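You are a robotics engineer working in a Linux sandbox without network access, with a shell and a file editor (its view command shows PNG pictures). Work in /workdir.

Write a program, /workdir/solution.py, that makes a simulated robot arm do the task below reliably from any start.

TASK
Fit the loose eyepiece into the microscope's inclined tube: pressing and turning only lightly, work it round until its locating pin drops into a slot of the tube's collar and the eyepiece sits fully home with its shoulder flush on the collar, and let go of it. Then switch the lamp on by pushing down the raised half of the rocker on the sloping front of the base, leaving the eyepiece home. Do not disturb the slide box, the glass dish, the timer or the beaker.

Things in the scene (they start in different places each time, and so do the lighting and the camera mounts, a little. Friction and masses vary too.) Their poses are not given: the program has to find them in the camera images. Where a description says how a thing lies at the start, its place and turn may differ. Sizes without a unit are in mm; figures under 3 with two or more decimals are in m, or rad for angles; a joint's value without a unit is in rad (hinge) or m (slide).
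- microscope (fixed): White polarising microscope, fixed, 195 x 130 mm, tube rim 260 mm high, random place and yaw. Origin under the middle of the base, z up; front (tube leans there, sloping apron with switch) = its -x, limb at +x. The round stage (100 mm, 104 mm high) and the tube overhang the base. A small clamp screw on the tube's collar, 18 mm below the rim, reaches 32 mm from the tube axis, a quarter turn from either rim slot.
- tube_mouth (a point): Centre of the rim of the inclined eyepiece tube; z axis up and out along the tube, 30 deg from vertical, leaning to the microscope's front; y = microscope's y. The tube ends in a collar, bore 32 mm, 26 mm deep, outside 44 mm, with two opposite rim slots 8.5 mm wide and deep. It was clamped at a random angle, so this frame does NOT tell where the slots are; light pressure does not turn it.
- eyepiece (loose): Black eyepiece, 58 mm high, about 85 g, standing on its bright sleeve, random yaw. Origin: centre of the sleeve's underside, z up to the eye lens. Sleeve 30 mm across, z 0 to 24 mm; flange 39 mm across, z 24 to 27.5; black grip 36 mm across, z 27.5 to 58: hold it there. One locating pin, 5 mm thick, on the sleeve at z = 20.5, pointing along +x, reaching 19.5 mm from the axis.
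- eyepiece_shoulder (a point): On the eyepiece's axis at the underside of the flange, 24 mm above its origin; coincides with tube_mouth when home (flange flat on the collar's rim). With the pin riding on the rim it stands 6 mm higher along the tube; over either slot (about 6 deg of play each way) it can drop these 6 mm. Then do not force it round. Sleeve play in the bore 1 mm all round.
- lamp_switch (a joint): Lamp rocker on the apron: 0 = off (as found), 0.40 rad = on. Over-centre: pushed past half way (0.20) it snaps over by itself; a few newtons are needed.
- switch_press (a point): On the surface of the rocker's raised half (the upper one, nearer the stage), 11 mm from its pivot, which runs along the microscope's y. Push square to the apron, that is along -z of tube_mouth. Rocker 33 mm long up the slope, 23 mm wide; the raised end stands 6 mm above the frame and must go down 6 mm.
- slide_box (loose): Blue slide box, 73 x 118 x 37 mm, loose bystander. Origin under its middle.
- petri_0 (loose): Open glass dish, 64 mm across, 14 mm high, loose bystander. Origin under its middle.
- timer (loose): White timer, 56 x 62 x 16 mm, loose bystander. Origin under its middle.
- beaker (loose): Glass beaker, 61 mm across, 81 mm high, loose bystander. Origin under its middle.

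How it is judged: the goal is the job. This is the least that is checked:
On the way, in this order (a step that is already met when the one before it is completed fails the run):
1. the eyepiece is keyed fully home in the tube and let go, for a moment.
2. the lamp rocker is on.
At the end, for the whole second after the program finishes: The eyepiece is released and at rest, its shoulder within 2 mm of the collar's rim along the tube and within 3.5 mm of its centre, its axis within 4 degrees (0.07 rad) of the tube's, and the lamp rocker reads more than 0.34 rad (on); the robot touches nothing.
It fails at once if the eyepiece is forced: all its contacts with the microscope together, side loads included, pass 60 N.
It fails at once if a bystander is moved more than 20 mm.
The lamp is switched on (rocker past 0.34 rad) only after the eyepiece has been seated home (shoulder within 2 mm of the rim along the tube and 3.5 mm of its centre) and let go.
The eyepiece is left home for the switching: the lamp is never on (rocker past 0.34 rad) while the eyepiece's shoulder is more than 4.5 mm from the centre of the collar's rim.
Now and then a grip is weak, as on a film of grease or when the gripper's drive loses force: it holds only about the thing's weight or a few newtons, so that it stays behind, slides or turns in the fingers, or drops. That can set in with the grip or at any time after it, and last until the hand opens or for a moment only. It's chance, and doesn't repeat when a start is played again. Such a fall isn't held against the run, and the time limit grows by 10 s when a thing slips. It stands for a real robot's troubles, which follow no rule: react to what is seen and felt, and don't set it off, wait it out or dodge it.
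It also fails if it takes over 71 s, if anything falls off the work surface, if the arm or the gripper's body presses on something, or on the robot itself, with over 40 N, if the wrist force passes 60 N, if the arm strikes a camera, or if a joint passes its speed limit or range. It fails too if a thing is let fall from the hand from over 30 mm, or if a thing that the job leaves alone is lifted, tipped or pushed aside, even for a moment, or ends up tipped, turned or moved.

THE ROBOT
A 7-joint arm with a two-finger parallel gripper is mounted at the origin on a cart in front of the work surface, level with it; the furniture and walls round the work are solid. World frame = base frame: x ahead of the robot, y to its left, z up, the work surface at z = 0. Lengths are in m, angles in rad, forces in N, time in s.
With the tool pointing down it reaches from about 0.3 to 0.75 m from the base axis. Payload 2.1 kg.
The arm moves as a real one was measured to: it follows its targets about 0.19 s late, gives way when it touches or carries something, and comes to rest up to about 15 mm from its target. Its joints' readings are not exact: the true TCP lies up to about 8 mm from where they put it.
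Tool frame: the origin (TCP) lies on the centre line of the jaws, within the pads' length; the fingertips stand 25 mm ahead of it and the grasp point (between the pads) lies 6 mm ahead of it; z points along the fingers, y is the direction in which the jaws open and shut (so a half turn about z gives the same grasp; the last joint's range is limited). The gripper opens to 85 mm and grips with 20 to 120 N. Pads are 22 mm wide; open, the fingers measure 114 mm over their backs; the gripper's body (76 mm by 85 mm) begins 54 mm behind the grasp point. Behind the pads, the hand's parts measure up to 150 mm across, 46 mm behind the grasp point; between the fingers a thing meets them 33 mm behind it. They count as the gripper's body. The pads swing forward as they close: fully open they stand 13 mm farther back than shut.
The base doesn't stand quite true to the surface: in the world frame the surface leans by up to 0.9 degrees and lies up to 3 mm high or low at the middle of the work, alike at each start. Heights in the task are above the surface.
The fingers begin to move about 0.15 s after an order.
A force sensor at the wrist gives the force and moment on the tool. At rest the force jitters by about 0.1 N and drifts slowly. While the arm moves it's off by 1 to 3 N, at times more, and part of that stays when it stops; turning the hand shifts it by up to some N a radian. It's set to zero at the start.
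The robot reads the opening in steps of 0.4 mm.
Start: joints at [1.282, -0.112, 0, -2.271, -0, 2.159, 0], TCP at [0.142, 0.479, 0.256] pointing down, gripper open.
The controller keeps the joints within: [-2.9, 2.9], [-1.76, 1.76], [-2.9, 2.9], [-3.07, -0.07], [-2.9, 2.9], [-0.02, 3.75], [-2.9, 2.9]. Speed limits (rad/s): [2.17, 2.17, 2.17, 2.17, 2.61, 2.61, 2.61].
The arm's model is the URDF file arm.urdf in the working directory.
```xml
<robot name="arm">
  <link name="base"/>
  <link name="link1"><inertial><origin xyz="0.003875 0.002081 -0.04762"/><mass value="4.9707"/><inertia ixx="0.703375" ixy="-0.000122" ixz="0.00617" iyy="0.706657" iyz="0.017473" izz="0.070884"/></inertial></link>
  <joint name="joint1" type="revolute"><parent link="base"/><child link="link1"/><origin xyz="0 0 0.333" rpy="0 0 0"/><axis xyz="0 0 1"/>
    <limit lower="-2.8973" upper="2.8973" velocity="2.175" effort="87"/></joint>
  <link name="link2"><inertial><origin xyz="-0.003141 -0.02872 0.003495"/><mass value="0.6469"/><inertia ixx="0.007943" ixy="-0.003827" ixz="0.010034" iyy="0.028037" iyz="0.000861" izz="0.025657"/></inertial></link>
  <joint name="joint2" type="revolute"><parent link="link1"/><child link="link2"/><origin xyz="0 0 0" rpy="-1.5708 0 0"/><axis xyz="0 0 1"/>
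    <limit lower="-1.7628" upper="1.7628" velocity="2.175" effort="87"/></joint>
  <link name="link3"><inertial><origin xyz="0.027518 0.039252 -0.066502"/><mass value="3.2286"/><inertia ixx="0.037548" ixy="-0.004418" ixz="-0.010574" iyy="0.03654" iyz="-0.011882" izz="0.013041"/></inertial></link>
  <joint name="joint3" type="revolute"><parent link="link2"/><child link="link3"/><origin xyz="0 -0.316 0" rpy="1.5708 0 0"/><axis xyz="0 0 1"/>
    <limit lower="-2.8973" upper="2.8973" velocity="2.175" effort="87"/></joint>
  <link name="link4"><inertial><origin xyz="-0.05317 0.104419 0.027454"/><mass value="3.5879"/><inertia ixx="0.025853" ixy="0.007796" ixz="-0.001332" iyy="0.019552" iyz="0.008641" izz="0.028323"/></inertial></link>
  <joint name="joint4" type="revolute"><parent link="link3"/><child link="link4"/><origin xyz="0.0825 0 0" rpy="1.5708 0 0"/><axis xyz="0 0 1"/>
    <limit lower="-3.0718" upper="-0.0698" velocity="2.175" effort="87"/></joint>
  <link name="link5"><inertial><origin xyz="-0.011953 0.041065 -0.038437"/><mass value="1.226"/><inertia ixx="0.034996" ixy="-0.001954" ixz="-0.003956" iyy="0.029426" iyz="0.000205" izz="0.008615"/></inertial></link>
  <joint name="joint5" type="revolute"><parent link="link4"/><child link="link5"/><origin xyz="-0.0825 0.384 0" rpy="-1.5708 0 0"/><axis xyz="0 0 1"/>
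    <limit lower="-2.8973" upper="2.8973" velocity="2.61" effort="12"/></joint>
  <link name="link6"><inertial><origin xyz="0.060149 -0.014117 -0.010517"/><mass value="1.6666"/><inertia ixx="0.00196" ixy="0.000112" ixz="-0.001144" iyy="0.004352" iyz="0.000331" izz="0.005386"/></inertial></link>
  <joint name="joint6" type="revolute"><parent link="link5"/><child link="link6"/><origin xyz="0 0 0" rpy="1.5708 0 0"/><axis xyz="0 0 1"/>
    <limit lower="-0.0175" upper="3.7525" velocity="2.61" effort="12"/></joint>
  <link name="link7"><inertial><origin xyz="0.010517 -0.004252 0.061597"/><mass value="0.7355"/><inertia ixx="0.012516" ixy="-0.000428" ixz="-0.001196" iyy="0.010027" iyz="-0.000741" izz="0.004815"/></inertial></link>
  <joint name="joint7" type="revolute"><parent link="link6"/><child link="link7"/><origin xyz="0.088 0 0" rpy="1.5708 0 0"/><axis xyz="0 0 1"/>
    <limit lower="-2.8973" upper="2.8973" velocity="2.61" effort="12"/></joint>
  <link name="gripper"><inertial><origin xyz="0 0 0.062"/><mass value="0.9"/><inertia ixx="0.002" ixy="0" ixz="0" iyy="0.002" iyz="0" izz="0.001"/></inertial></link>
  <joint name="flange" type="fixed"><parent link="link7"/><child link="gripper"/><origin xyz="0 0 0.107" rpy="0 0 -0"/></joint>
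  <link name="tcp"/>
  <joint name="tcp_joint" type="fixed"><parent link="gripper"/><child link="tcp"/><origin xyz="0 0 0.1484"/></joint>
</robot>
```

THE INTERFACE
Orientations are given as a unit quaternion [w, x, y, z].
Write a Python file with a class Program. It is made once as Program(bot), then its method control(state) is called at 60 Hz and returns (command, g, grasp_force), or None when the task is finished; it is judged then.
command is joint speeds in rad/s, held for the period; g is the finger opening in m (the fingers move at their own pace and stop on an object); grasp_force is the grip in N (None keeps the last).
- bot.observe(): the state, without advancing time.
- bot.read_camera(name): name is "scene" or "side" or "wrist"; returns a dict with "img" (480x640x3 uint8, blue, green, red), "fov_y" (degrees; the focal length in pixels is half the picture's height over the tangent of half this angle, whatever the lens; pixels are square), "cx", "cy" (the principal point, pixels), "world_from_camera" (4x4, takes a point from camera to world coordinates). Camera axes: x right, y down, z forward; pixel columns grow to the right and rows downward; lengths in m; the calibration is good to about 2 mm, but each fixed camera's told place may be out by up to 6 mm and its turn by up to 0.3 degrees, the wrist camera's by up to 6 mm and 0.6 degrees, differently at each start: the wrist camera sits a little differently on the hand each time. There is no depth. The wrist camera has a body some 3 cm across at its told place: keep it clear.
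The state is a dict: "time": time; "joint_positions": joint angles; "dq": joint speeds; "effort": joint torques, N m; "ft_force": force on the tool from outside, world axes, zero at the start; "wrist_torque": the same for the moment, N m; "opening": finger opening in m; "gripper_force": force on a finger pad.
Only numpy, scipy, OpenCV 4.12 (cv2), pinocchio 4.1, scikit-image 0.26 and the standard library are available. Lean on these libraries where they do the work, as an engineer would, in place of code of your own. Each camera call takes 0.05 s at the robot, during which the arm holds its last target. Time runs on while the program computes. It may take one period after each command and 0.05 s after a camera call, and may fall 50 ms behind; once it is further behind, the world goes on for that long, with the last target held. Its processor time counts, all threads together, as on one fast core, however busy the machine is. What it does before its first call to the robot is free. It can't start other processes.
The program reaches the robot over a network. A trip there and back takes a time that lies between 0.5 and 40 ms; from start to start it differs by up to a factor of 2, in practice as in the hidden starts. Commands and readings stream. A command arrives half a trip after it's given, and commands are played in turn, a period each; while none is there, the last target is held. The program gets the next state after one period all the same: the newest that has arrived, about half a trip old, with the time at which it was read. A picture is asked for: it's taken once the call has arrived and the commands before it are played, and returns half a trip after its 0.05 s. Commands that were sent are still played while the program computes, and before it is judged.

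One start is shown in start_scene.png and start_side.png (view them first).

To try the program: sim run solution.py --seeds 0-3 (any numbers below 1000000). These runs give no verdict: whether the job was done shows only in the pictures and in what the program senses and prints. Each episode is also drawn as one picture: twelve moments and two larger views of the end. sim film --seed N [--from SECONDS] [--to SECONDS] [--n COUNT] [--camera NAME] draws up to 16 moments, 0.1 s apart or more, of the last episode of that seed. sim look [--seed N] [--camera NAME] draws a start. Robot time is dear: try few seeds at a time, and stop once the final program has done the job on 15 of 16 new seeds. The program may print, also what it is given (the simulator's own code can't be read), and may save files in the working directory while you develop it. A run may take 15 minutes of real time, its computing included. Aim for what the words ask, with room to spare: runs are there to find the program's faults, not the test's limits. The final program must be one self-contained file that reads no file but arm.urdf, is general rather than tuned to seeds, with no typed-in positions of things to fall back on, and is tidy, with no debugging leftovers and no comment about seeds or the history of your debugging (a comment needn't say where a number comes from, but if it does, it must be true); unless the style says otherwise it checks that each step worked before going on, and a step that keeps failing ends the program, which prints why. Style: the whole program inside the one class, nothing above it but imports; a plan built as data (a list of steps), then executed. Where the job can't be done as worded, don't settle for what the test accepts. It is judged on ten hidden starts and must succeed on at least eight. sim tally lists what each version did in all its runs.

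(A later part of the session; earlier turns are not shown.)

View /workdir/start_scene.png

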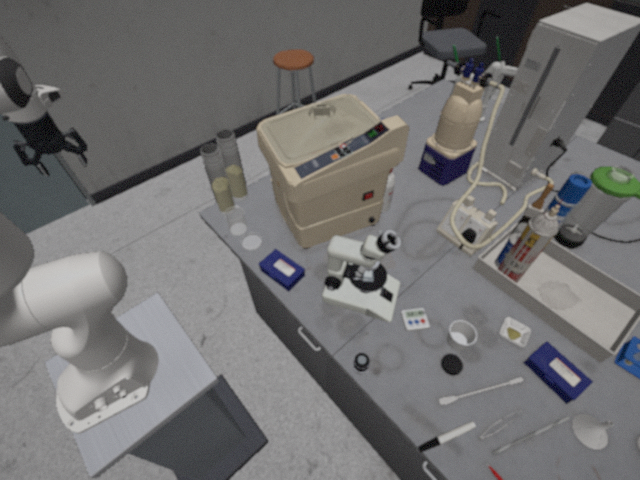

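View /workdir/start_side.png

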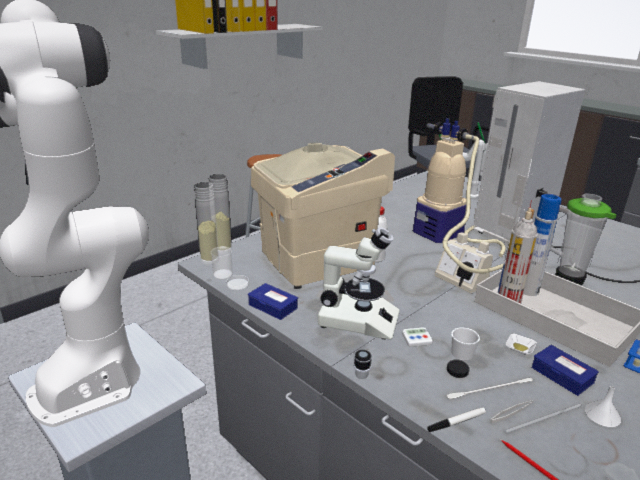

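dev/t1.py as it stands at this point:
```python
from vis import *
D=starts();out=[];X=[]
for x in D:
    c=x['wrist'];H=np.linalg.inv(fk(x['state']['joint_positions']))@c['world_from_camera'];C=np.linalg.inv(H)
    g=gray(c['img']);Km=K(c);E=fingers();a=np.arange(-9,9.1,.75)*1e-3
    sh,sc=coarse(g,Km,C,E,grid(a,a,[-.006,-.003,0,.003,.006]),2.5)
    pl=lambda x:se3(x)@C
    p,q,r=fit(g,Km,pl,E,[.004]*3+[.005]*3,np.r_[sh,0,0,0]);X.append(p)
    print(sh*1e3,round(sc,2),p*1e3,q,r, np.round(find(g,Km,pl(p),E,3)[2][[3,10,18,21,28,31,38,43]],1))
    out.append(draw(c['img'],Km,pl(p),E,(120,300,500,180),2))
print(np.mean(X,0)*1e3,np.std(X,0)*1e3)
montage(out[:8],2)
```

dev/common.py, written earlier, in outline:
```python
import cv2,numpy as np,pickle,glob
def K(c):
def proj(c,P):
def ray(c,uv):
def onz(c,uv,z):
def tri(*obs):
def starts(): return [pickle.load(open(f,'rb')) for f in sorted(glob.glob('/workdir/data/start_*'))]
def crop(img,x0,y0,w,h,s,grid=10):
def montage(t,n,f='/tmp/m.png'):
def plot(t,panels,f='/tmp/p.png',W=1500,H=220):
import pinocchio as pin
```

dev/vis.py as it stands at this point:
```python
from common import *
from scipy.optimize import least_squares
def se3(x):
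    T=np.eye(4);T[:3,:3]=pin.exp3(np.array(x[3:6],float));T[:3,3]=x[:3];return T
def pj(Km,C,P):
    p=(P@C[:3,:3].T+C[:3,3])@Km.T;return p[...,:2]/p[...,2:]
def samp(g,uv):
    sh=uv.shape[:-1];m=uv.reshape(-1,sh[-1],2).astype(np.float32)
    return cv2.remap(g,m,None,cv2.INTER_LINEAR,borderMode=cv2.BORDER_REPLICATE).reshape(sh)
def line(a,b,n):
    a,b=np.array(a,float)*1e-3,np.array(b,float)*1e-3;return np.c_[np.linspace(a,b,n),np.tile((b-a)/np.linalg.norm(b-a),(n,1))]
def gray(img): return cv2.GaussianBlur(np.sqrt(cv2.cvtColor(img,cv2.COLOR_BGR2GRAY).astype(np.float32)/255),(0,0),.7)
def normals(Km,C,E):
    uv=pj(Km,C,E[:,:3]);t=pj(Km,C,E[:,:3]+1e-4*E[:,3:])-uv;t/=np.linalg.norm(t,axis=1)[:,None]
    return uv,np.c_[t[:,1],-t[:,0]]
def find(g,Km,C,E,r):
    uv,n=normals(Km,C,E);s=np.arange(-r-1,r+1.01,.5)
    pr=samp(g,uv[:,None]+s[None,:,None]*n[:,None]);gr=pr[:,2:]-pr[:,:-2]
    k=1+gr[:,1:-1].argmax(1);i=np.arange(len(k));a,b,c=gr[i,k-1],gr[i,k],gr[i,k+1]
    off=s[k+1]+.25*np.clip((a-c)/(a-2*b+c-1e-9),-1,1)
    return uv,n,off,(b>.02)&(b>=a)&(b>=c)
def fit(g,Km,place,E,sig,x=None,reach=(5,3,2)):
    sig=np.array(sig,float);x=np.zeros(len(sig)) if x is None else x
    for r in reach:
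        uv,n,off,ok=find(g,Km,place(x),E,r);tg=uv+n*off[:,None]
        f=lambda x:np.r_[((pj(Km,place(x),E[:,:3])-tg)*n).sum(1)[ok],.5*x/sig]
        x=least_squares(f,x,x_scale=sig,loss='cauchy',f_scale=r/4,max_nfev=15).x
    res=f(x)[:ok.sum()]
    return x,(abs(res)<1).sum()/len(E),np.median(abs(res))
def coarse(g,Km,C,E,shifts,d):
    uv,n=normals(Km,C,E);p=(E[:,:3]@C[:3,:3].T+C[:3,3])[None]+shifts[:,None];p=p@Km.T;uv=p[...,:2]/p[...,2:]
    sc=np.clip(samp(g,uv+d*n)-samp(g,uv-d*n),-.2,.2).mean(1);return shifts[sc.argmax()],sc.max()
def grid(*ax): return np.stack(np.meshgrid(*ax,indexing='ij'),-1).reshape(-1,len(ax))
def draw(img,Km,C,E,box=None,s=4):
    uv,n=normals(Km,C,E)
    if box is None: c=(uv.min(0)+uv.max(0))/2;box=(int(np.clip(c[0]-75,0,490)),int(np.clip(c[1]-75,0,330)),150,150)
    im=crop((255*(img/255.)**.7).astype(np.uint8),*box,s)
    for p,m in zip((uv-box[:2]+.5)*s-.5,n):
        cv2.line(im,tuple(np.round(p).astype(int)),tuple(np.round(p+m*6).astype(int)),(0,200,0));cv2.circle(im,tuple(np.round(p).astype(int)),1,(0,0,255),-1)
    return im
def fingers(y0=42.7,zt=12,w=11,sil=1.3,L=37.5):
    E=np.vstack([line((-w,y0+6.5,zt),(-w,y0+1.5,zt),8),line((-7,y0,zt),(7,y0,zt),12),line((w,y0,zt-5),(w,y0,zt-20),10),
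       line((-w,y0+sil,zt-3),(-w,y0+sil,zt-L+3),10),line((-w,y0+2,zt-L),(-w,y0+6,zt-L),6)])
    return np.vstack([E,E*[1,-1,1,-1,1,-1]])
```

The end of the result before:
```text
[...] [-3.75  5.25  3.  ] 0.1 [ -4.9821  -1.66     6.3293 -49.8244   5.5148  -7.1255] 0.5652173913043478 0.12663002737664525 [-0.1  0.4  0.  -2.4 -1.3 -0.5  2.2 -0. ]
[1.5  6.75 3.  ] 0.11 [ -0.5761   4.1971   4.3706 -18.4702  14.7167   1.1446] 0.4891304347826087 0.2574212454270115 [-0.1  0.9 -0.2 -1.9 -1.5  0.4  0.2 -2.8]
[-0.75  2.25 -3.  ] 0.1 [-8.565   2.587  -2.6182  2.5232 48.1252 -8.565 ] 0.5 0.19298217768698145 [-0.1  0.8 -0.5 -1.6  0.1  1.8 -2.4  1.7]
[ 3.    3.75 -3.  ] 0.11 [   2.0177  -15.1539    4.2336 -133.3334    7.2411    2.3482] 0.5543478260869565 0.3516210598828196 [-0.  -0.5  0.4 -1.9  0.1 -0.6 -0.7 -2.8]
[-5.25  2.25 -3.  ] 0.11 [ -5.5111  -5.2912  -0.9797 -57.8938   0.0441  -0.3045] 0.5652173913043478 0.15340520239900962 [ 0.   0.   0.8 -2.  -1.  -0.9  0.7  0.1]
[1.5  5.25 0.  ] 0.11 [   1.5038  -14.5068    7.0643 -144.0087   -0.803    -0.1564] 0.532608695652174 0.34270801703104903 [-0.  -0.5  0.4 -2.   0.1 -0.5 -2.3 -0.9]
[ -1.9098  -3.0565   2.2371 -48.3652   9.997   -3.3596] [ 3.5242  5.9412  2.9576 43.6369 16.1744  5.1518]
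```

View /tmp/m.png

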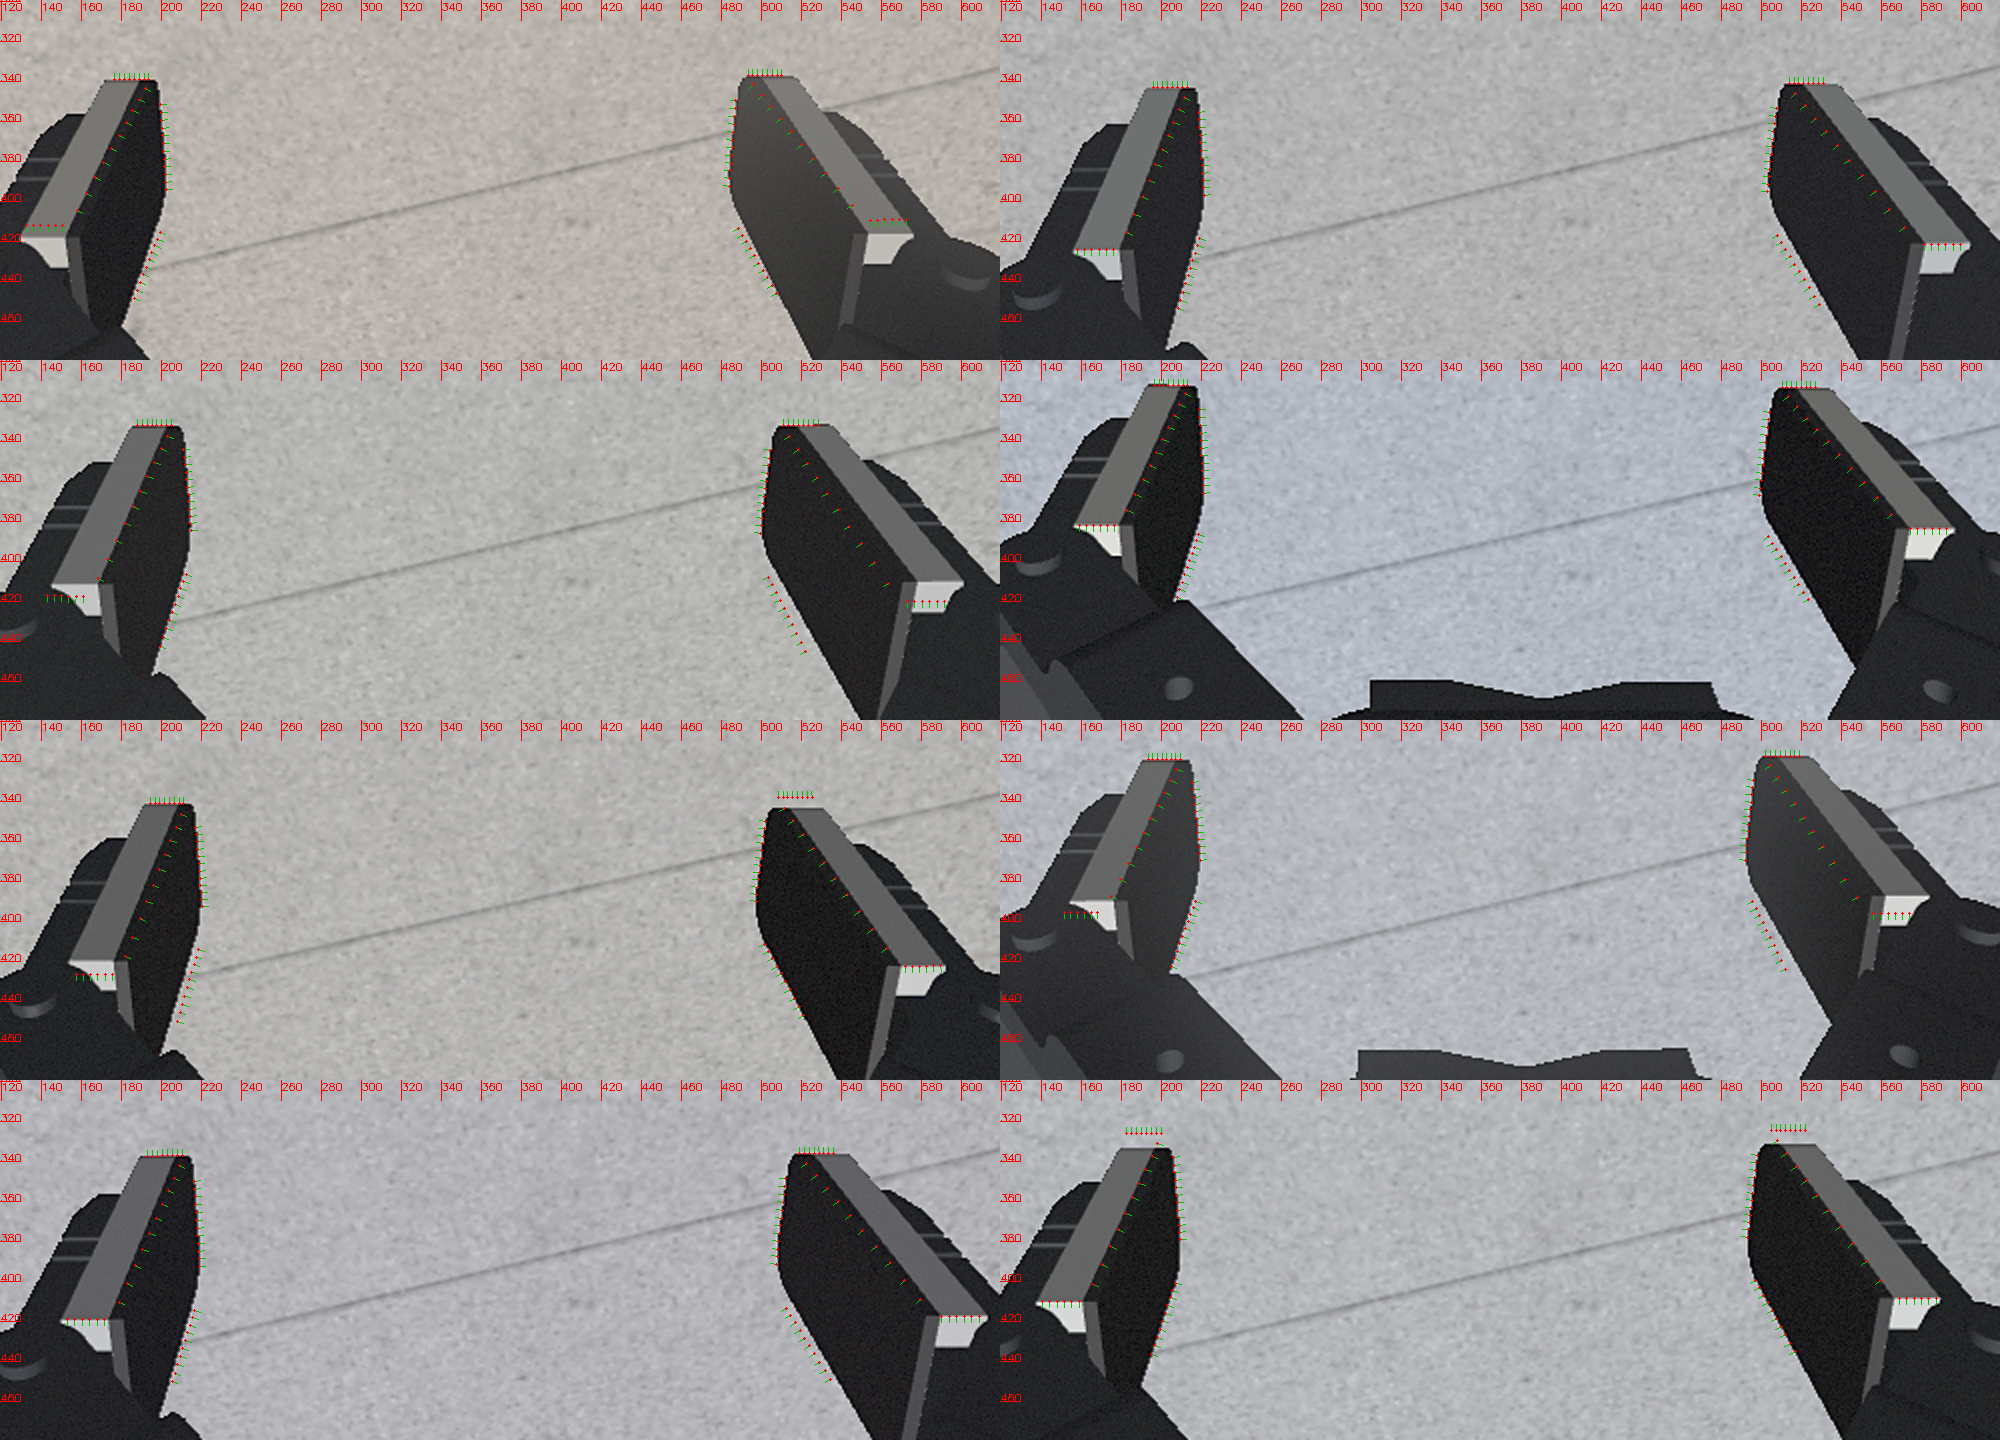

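```bash
cd /workdir/dev; python3 - <<'E'
s=open('vis.py').read()
s=s.replace("""f=lambda x:np.r_[((pj(Km,place(x),E[:,:3])-tg)*n).sum(1)[ok],.5*x/sig]
        x=least_squares(f,x,x_scale=sig,loss='cauchy',f_scale=r/4,max_nfev=15).x
    res=f(x)[:ok.sum()]""","""mis=lambda x:((pj(Km,place(x),E[:,:3])-tg)*n).sum(1)[ok]
        f=lambda x:np.r_[r/4*np.arctan(mis(x)*4/r),x/sig]
        x=least_squares(f,x,x_scale=sig,max_nfev=15).x
    res=mis(x)""")
s=s[:s.index('def fingers')]+'''def fingers(y0=42.7,zt=12,w=11,sil=1.3,L=37.5,y1=42.7,y2=42.7,w2=11):
    E=np.vstack([line((-w,y0+6.5,zt),(-w,y0+2,zt),8),line((-6,y1,zt),(6,y1,zt),12),line((w2,y2,zt-5),(w2,y2,zt-20),10),
       line((-w,y0+sil,zt-L+3),(-w,y0+sil,zt-3),12),line((-w,y0+6,zt-L),(-w,y0+2.5,zt-L),6)])
    E[-6:,3:]*=-1
    return np.vstack([E,E*[1,-1,1,-1,1,-1]])
'''
open('vis.py','w').write(s)
E
cat > t1.py <<'E'
from vis import *
D=starts()
def mk(s): return fingers(zt=s[0],sil=s[1],L=s[2],y1=s[3],y2=s[4])
s=np.array([12,1.5,37.5,43,43.])
for it in range(3):
  out=[];X=[];O=[]
  for x in D:
    c=x['wrist'];H=np.linalg.inv(fk(x['state']['joint_positions']))@c['world_from_camera'];C=np.linalg.inv(H)
    g=gray(c['img']);Km=K(c);E=mk(s);a=np.arange(-9,9.1,.75)*1e-3
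    sh,sc=coarse(g,Km,C,E,grid(a,a,[-.006,-.003,0,.003,.006]),2.5)
    pl=lambda x:se3(x)@C
    p,q,r=fit(g,Km,pl,E,[.004]*3+[.005]*3,np.r_[sh,0,0,0]);X.append(p)
    uv,n,off,ok=find(g,Km,pl(p),E,4);O.append((uv+n*off[:,None],n,ok))
    if it==2:print(sh*1e3,round(sc,2),p*1e3,round(q,2),round(r,2), np.round(off[[3,10,18,21,28,31,38,43]],1))
    out.append(draw(c['img'],Km,pl(p),E,(120,300,500,180),2))
  def f(v):
    E=mk(v[:5]);R=[]
    for p,(tg,n,ok) in zip(v[5:].reshape(-1,6),O): R+=[.5*np.arctan(2*((pj(Km,pl(p),E[:,:3])-tg)*n).sum(1)[ok]),p/([.004]*3+[.005]*3)]
    return np.concatenate(R+[[(v[0]-12)*.3]])
  s=least_squares(f,np.r_[s,np.ravel(X)],x_scale='jac',max_nfev=20).x[:5];print(s)
print(np.mean(X,0)*1e3,np.std(X,0)*1e3)
montage(out[:8],2)
E
python3 t1.py
```

View /tmp/m.png

```text
[10.1833  1.1637 37.3535 42.3877 42.4327]
[ 9.7827  1.2173 37.2291 42.388  42.472 ]
[-3.75  2.25  0.  ] 0.15 [-3.8847  2.3872  0.7327 -0.5481 -2.0724 -3.1977] 0.81 0.1 [ 0.9 -0.4  0.3  0.  -0.1 -0.2 -0.   0. ]
[2.25 3.   0.  ] 0.15 [ 2.28    3.4406  0.2902 -0.6321 -4.502  -5.6422] 0.81 0.1 [-3.5 -0.1 -0.1 -0.   0.1 -0.1  0.3  0.1]
[0.   0.75 0.  ] 0.15 [ 0.4341  0.2298 -1.3606 -0.4726 -2.5216 -2.0287] 0.81 0.09 [-1.6 -0.2 -0.3  0.1  0.  -0.3 -0.1  0. ]
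[ 1.5 -4.5  3. ] 0.16 [ 1.3412 -4.5702  2.3839  0.5846  0.8283  3.0524] 0.82 0.1 [-3.8 -0.1  0.  -0.1 -0.1 -0.1  0.  -0.2]
[0.75 3.75 3.  ] 0.16 [ 0.4703  3.9531  3.0002 -0.5284  2.963   5.0059] 0.81 0.12 [-3.8  0.4 -0.2 -0.  -0.  -0.  -0.1  0. ]
[ 0.   -2.25  6.  ] 0.15 [-0.1196 -2.4235  5.1751 -0.0348 -0.5019 -5.3306] 0.81 0.1 [-1.4 -0.4 -0.4  0.  -0.   0.3 -0.   0.3]
[ 1.5  1.5 -3. ] 0.16 [ 1.7848  1.2436 -2.9835 -0.5452 -1.1567 -3.8622] 0.81 0.09 [ 2.7  0.4  0.3 -0.2  0.3  0.2  0.3  0. ]
[-1.5  0.   0. ] 0.16 [-1.9904  0.2074 -0.2288 -1.6263  0.8066 -4.2154] 0.82 0.1 [ 2.3  0.3 -0.   0.  -0.   0.4 -0.1  0. ]
[-2.25  1.5   0.  ] 0.16 [-2.5022  1.6618  0.268  -0.3483  3.6751  5.2676] 0.81 0.1 [-3.8  0.2  0.3  0.1 -0.1  0.  -0.  -0. ]
[2.25 0.75 0.  ] 0.16 [ 2.0051  0.9177 -0.6648  2.7754  1.8404 -0.5988] 0.81 0.15 [ 3.4  0.5 -0.1  0.   0.3 -0.1  0.3 -0.1]
[-3.75  3.    6.  ] 0.16 [-3.4739  2.6621  4.7114  0.7758 -3.2711 -3.7424] 0.8 0.12 [ 3.7 -0.4  0.4 -0.1  0.   0.1 -0.   0. ]
[1.5  5.25 3.  ] 0.16 [ 0.8861  3.8086  4.2003 -1.0714  5.6191  3.1442] 0.81 0.14 [-0.8 -0.2 -0.   0.4 -0.1  0.4 -0.  -0. ]
[-0.75 -0.75 -3.  ] 0.16 [-0.1081 -0.8898 -3.0044 -0.447  -2.7166  0.3901] 0.82 0.1 [-4.1  0.3  0.2 -0.1  0.1 -0.2 -0.1 -0. ]
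[3.  1.5 0. ] 0.15 [ 2.361   1.2504 -1.587   2.1362  3.8815  1.2002] 0.82 0.13 [-3.8  0.3  0.4 -0.   0.   0.1  0.  -0. ]
[-5.25  0.   -3.  ] 0.16 [-5.1146 -0.3683 -2.575  -2.7968 -2.2782 -0.4709] 0.81 0.11 [-2.4  0.1 -0.2 -0.  -0.2 -0.   0.  -0. ]
[1.5  2.25 0.  ] 0.15 [ 1.5549  2.9312  0.7516  1.1553 -1.9573 -1.584 ] 0.81 0.12 [ 4.2  0.2  0.4 -0.3 -0.1 -0.3  0.   0.1]
[10.1661  1.1759 37.3054 42.3851 42.4424]
[-0.2548  1.0276  0.5693 -0.1015 -0.0852 -0.7883] [2.3173 2.2493 2.5836 1.3185 2.8847 3.4281]
```

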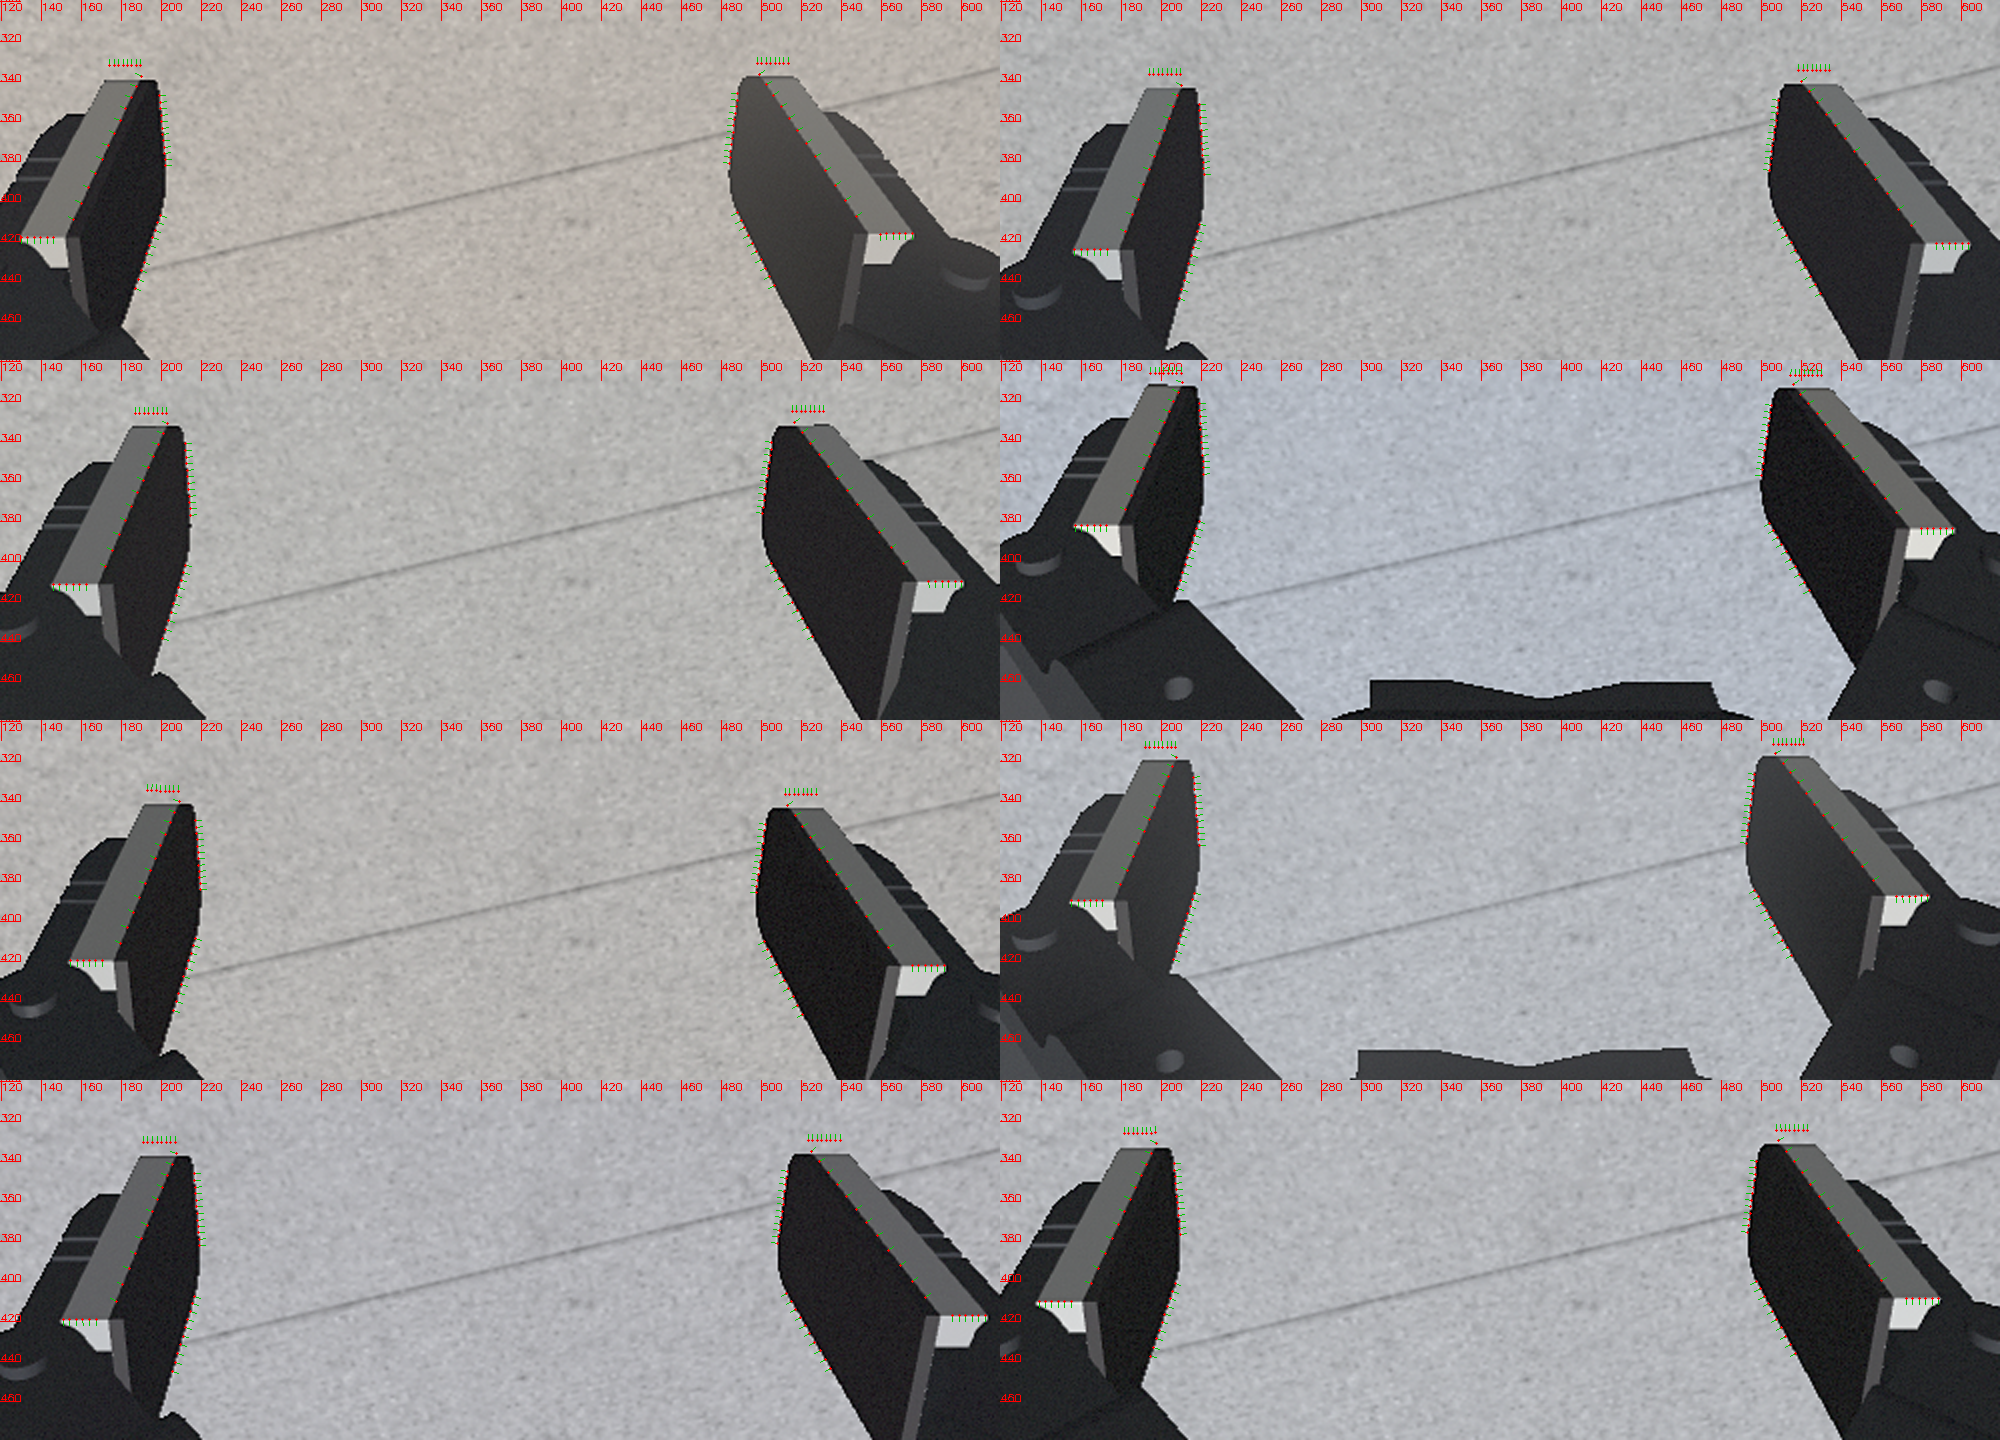

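```bash
cd /workdir/dev; python3 - <<'E'
s=open('vis.py').read()
s=s[:s.index('def fingers')]+'''def fingers(zt=11,yg=43.9,zb=-27,y1=42.4,zc=6):
    w=11
    E=np.vstack([line((-w,49,zc),(-w,44.5,zc),8),line((-4,y1,zt),(5,y1,zt),10),line((w,y1,3),(w,y1,-10),10),
       line((-w,yg,-24),(-w,yg,2),12),line((-w,45,zb),(-w,48.5,zb),6)])
    return np.vstack([E,E*[1,-1,1,-1,1,-1]])
'''
open('vis.py','w').write(s)
s=open('t1.py').read()
s=s.replace("fingers(zt=s[0],sil=s[1],L=s[2],y1=s[3],y2=s[4])","fingers(*s)").replace("[12,1.5,37.5,43,43.]","[11,43.9,-27,42.4,6]").replace("(v[0]-12)*.3","(v[0]-12)*1,(v[2]+25.5)*1")
open('t1.py','w').write(s)
E
python3 t1.py; python3 -c "
from common import *
P=pickle.load(open('../data/ex1.pkl','rb'))['pics'][3:]
montage([crop(P[i]['img'],0,0,640,480,1.5,20) for i in (0,2,3,4,5,6)],2)
"
```

View /tmp/m.png

```text
[ 11.5654  44.0668 -25.9801  42.5862   7.6365]
[ 11.6102  44.1232 -25.9548  42.6277   7.7174]
[-3.75  3.    0.  ] 0.2 [-4.0496  3.0127 -0.147  -1.069  -1.1474 -4.3601] 1.0 0.12 [-0.2  0.2 -0.3 -0.1  0.1 -0.2 -0.3 -0.1]
[2.25 4.5  0.  ] 0.19 [ 2.4044  4.0173 -0.6124 -1.4191 -4.8065 -5.3926] 1.0 0.08 [ 0.  -0.5 -0.  -0.  -0.2 -0.3  0.4  0. ]
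[ 0.    0.75 -3.  ] 0.2 [ 0.4353  0.9171 -2.2901 -0.1081 -2.0965 -1.9409] 1.0 0.11 [ 0.1 -0.5  0.2  0.3  0.2 -0.  -0.2  0. ]
[ 1.5  -3.75  3.  ] 0.2 [ 1.5012 -4.0441  1.4601 -0.311   0.2727  3.631 ] 1.0 0.12 [ 0.6  0.3 -0.2 -0.4 -0.3 -0.   0.3 -0. ]
[0.75 5.25 3.  ] 0.19 [ 0.5004  4.6765  2.1063 -0.1396  3.235   5.1484] 1.0 0.08 [ 0.1  0.   0.2  0.3  0.1  0.1 -0.1 -0. ]
[ 0.   -2.25  3.  ] 0.18 [-0.0942 -1.8453  4.288  -0.6287 -0.3205 -5.6209] 1.0 0.08 [-0.   0.3 -0.1  0.2  0.1 -0.  -0.1 -0.1]
[ 2.25  2.25 -3.  ] 0.19 [ 1.9731  1.9007 -3.9799 -0.2913 -1.7599 -3.1744] 1.0 0.09 [ 0.1 -0.   0.1 -0.  -0.   0.   0.   0.1]
[-1.5  1.5  0. ] 0.2 [-2.1147  0.5447 -1.086  -4.6049  1.7036 -4.986 ] 1.0 0.11 [-0.5 -0.1 -0.1  0.1  0.1  0.   0.3 -0.1]
[-2.25  2.25  0.  ] 0.19 [-2.4161  2.2946 -0.6549 -0.5549  3.4283  5.486 ] 1.0 0.08 [-0.  -0.2  0.3 -0.1 -0.1  0.   0.3 -0. ]
[2.25 1.5  0.  ] 0.18 [ 2.083   1.5776 -1.6004  2.9462  1.8003 -0.3071] 1.0 0.09 [ 0.   0.4  0.1  0.  -0.   0.   0.3  0.1]
[-3.75  3.    3.  ] 0.18 [-3.5112  3.4151  3.8123  1.5616 -2.8697 -4.2388] 1.0 0.1 [ 0.   0.1 -0.   0.1  0.1 -0.  -0.   0.1]
[1.5 4.5 3. ] 0.2 [ 1.0267  4.4689  3.3133 -1.0456  5.2056  3.6801] 1.0 0.13 [ 0.1  0.5  0.3  0.2  0.2  0.  -0.1  0. ]
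[-0.75  0.   -3.  ] 0.2 [-0.0302 -0.2793 -3.9055 -0.7856 -2.7443  0.5583] 1.0 0.08 [ 0.  -0.2 -0.1  0.   0.   0.  -0.1 -0. ]
[ 3.   1.5 -3. ] 0.19 [ 2.4549  2.0369 -2.5627  3.4097  3.875   1.9305] 1.0 0.16 [ 0.9 -0.1 -0.1 -0.1  0.1  0.2 -0.   0.3]
[-5.25  0.75 -3.  ] 0.2 [-4.9878  0.1122 -3.5391 -4.1159 -2.7266 -0.0016] 1.0 0.1 [ 0.  -0.3  0.4  0.2 -0.   0.  -0.1 -0.1]
[1.5 3.  0. ] 0.19 [ 1.7813  3.5627 -0.2134  1.0616 -2.6388 -0.5277] 1.0 0.09 [ 0.2 -0.1  0.  -0.2 -0.1 -0.2  0.   0.2]
[ 11.6101  44.1201 -25.9597  42.6268   7.7166]
[-0.1902  1.648  -0.3507 -0.3809 -0.0994 -0.6322] [2.3757 2.2976 2.6046 2.023  2.8785 3.6887]
```

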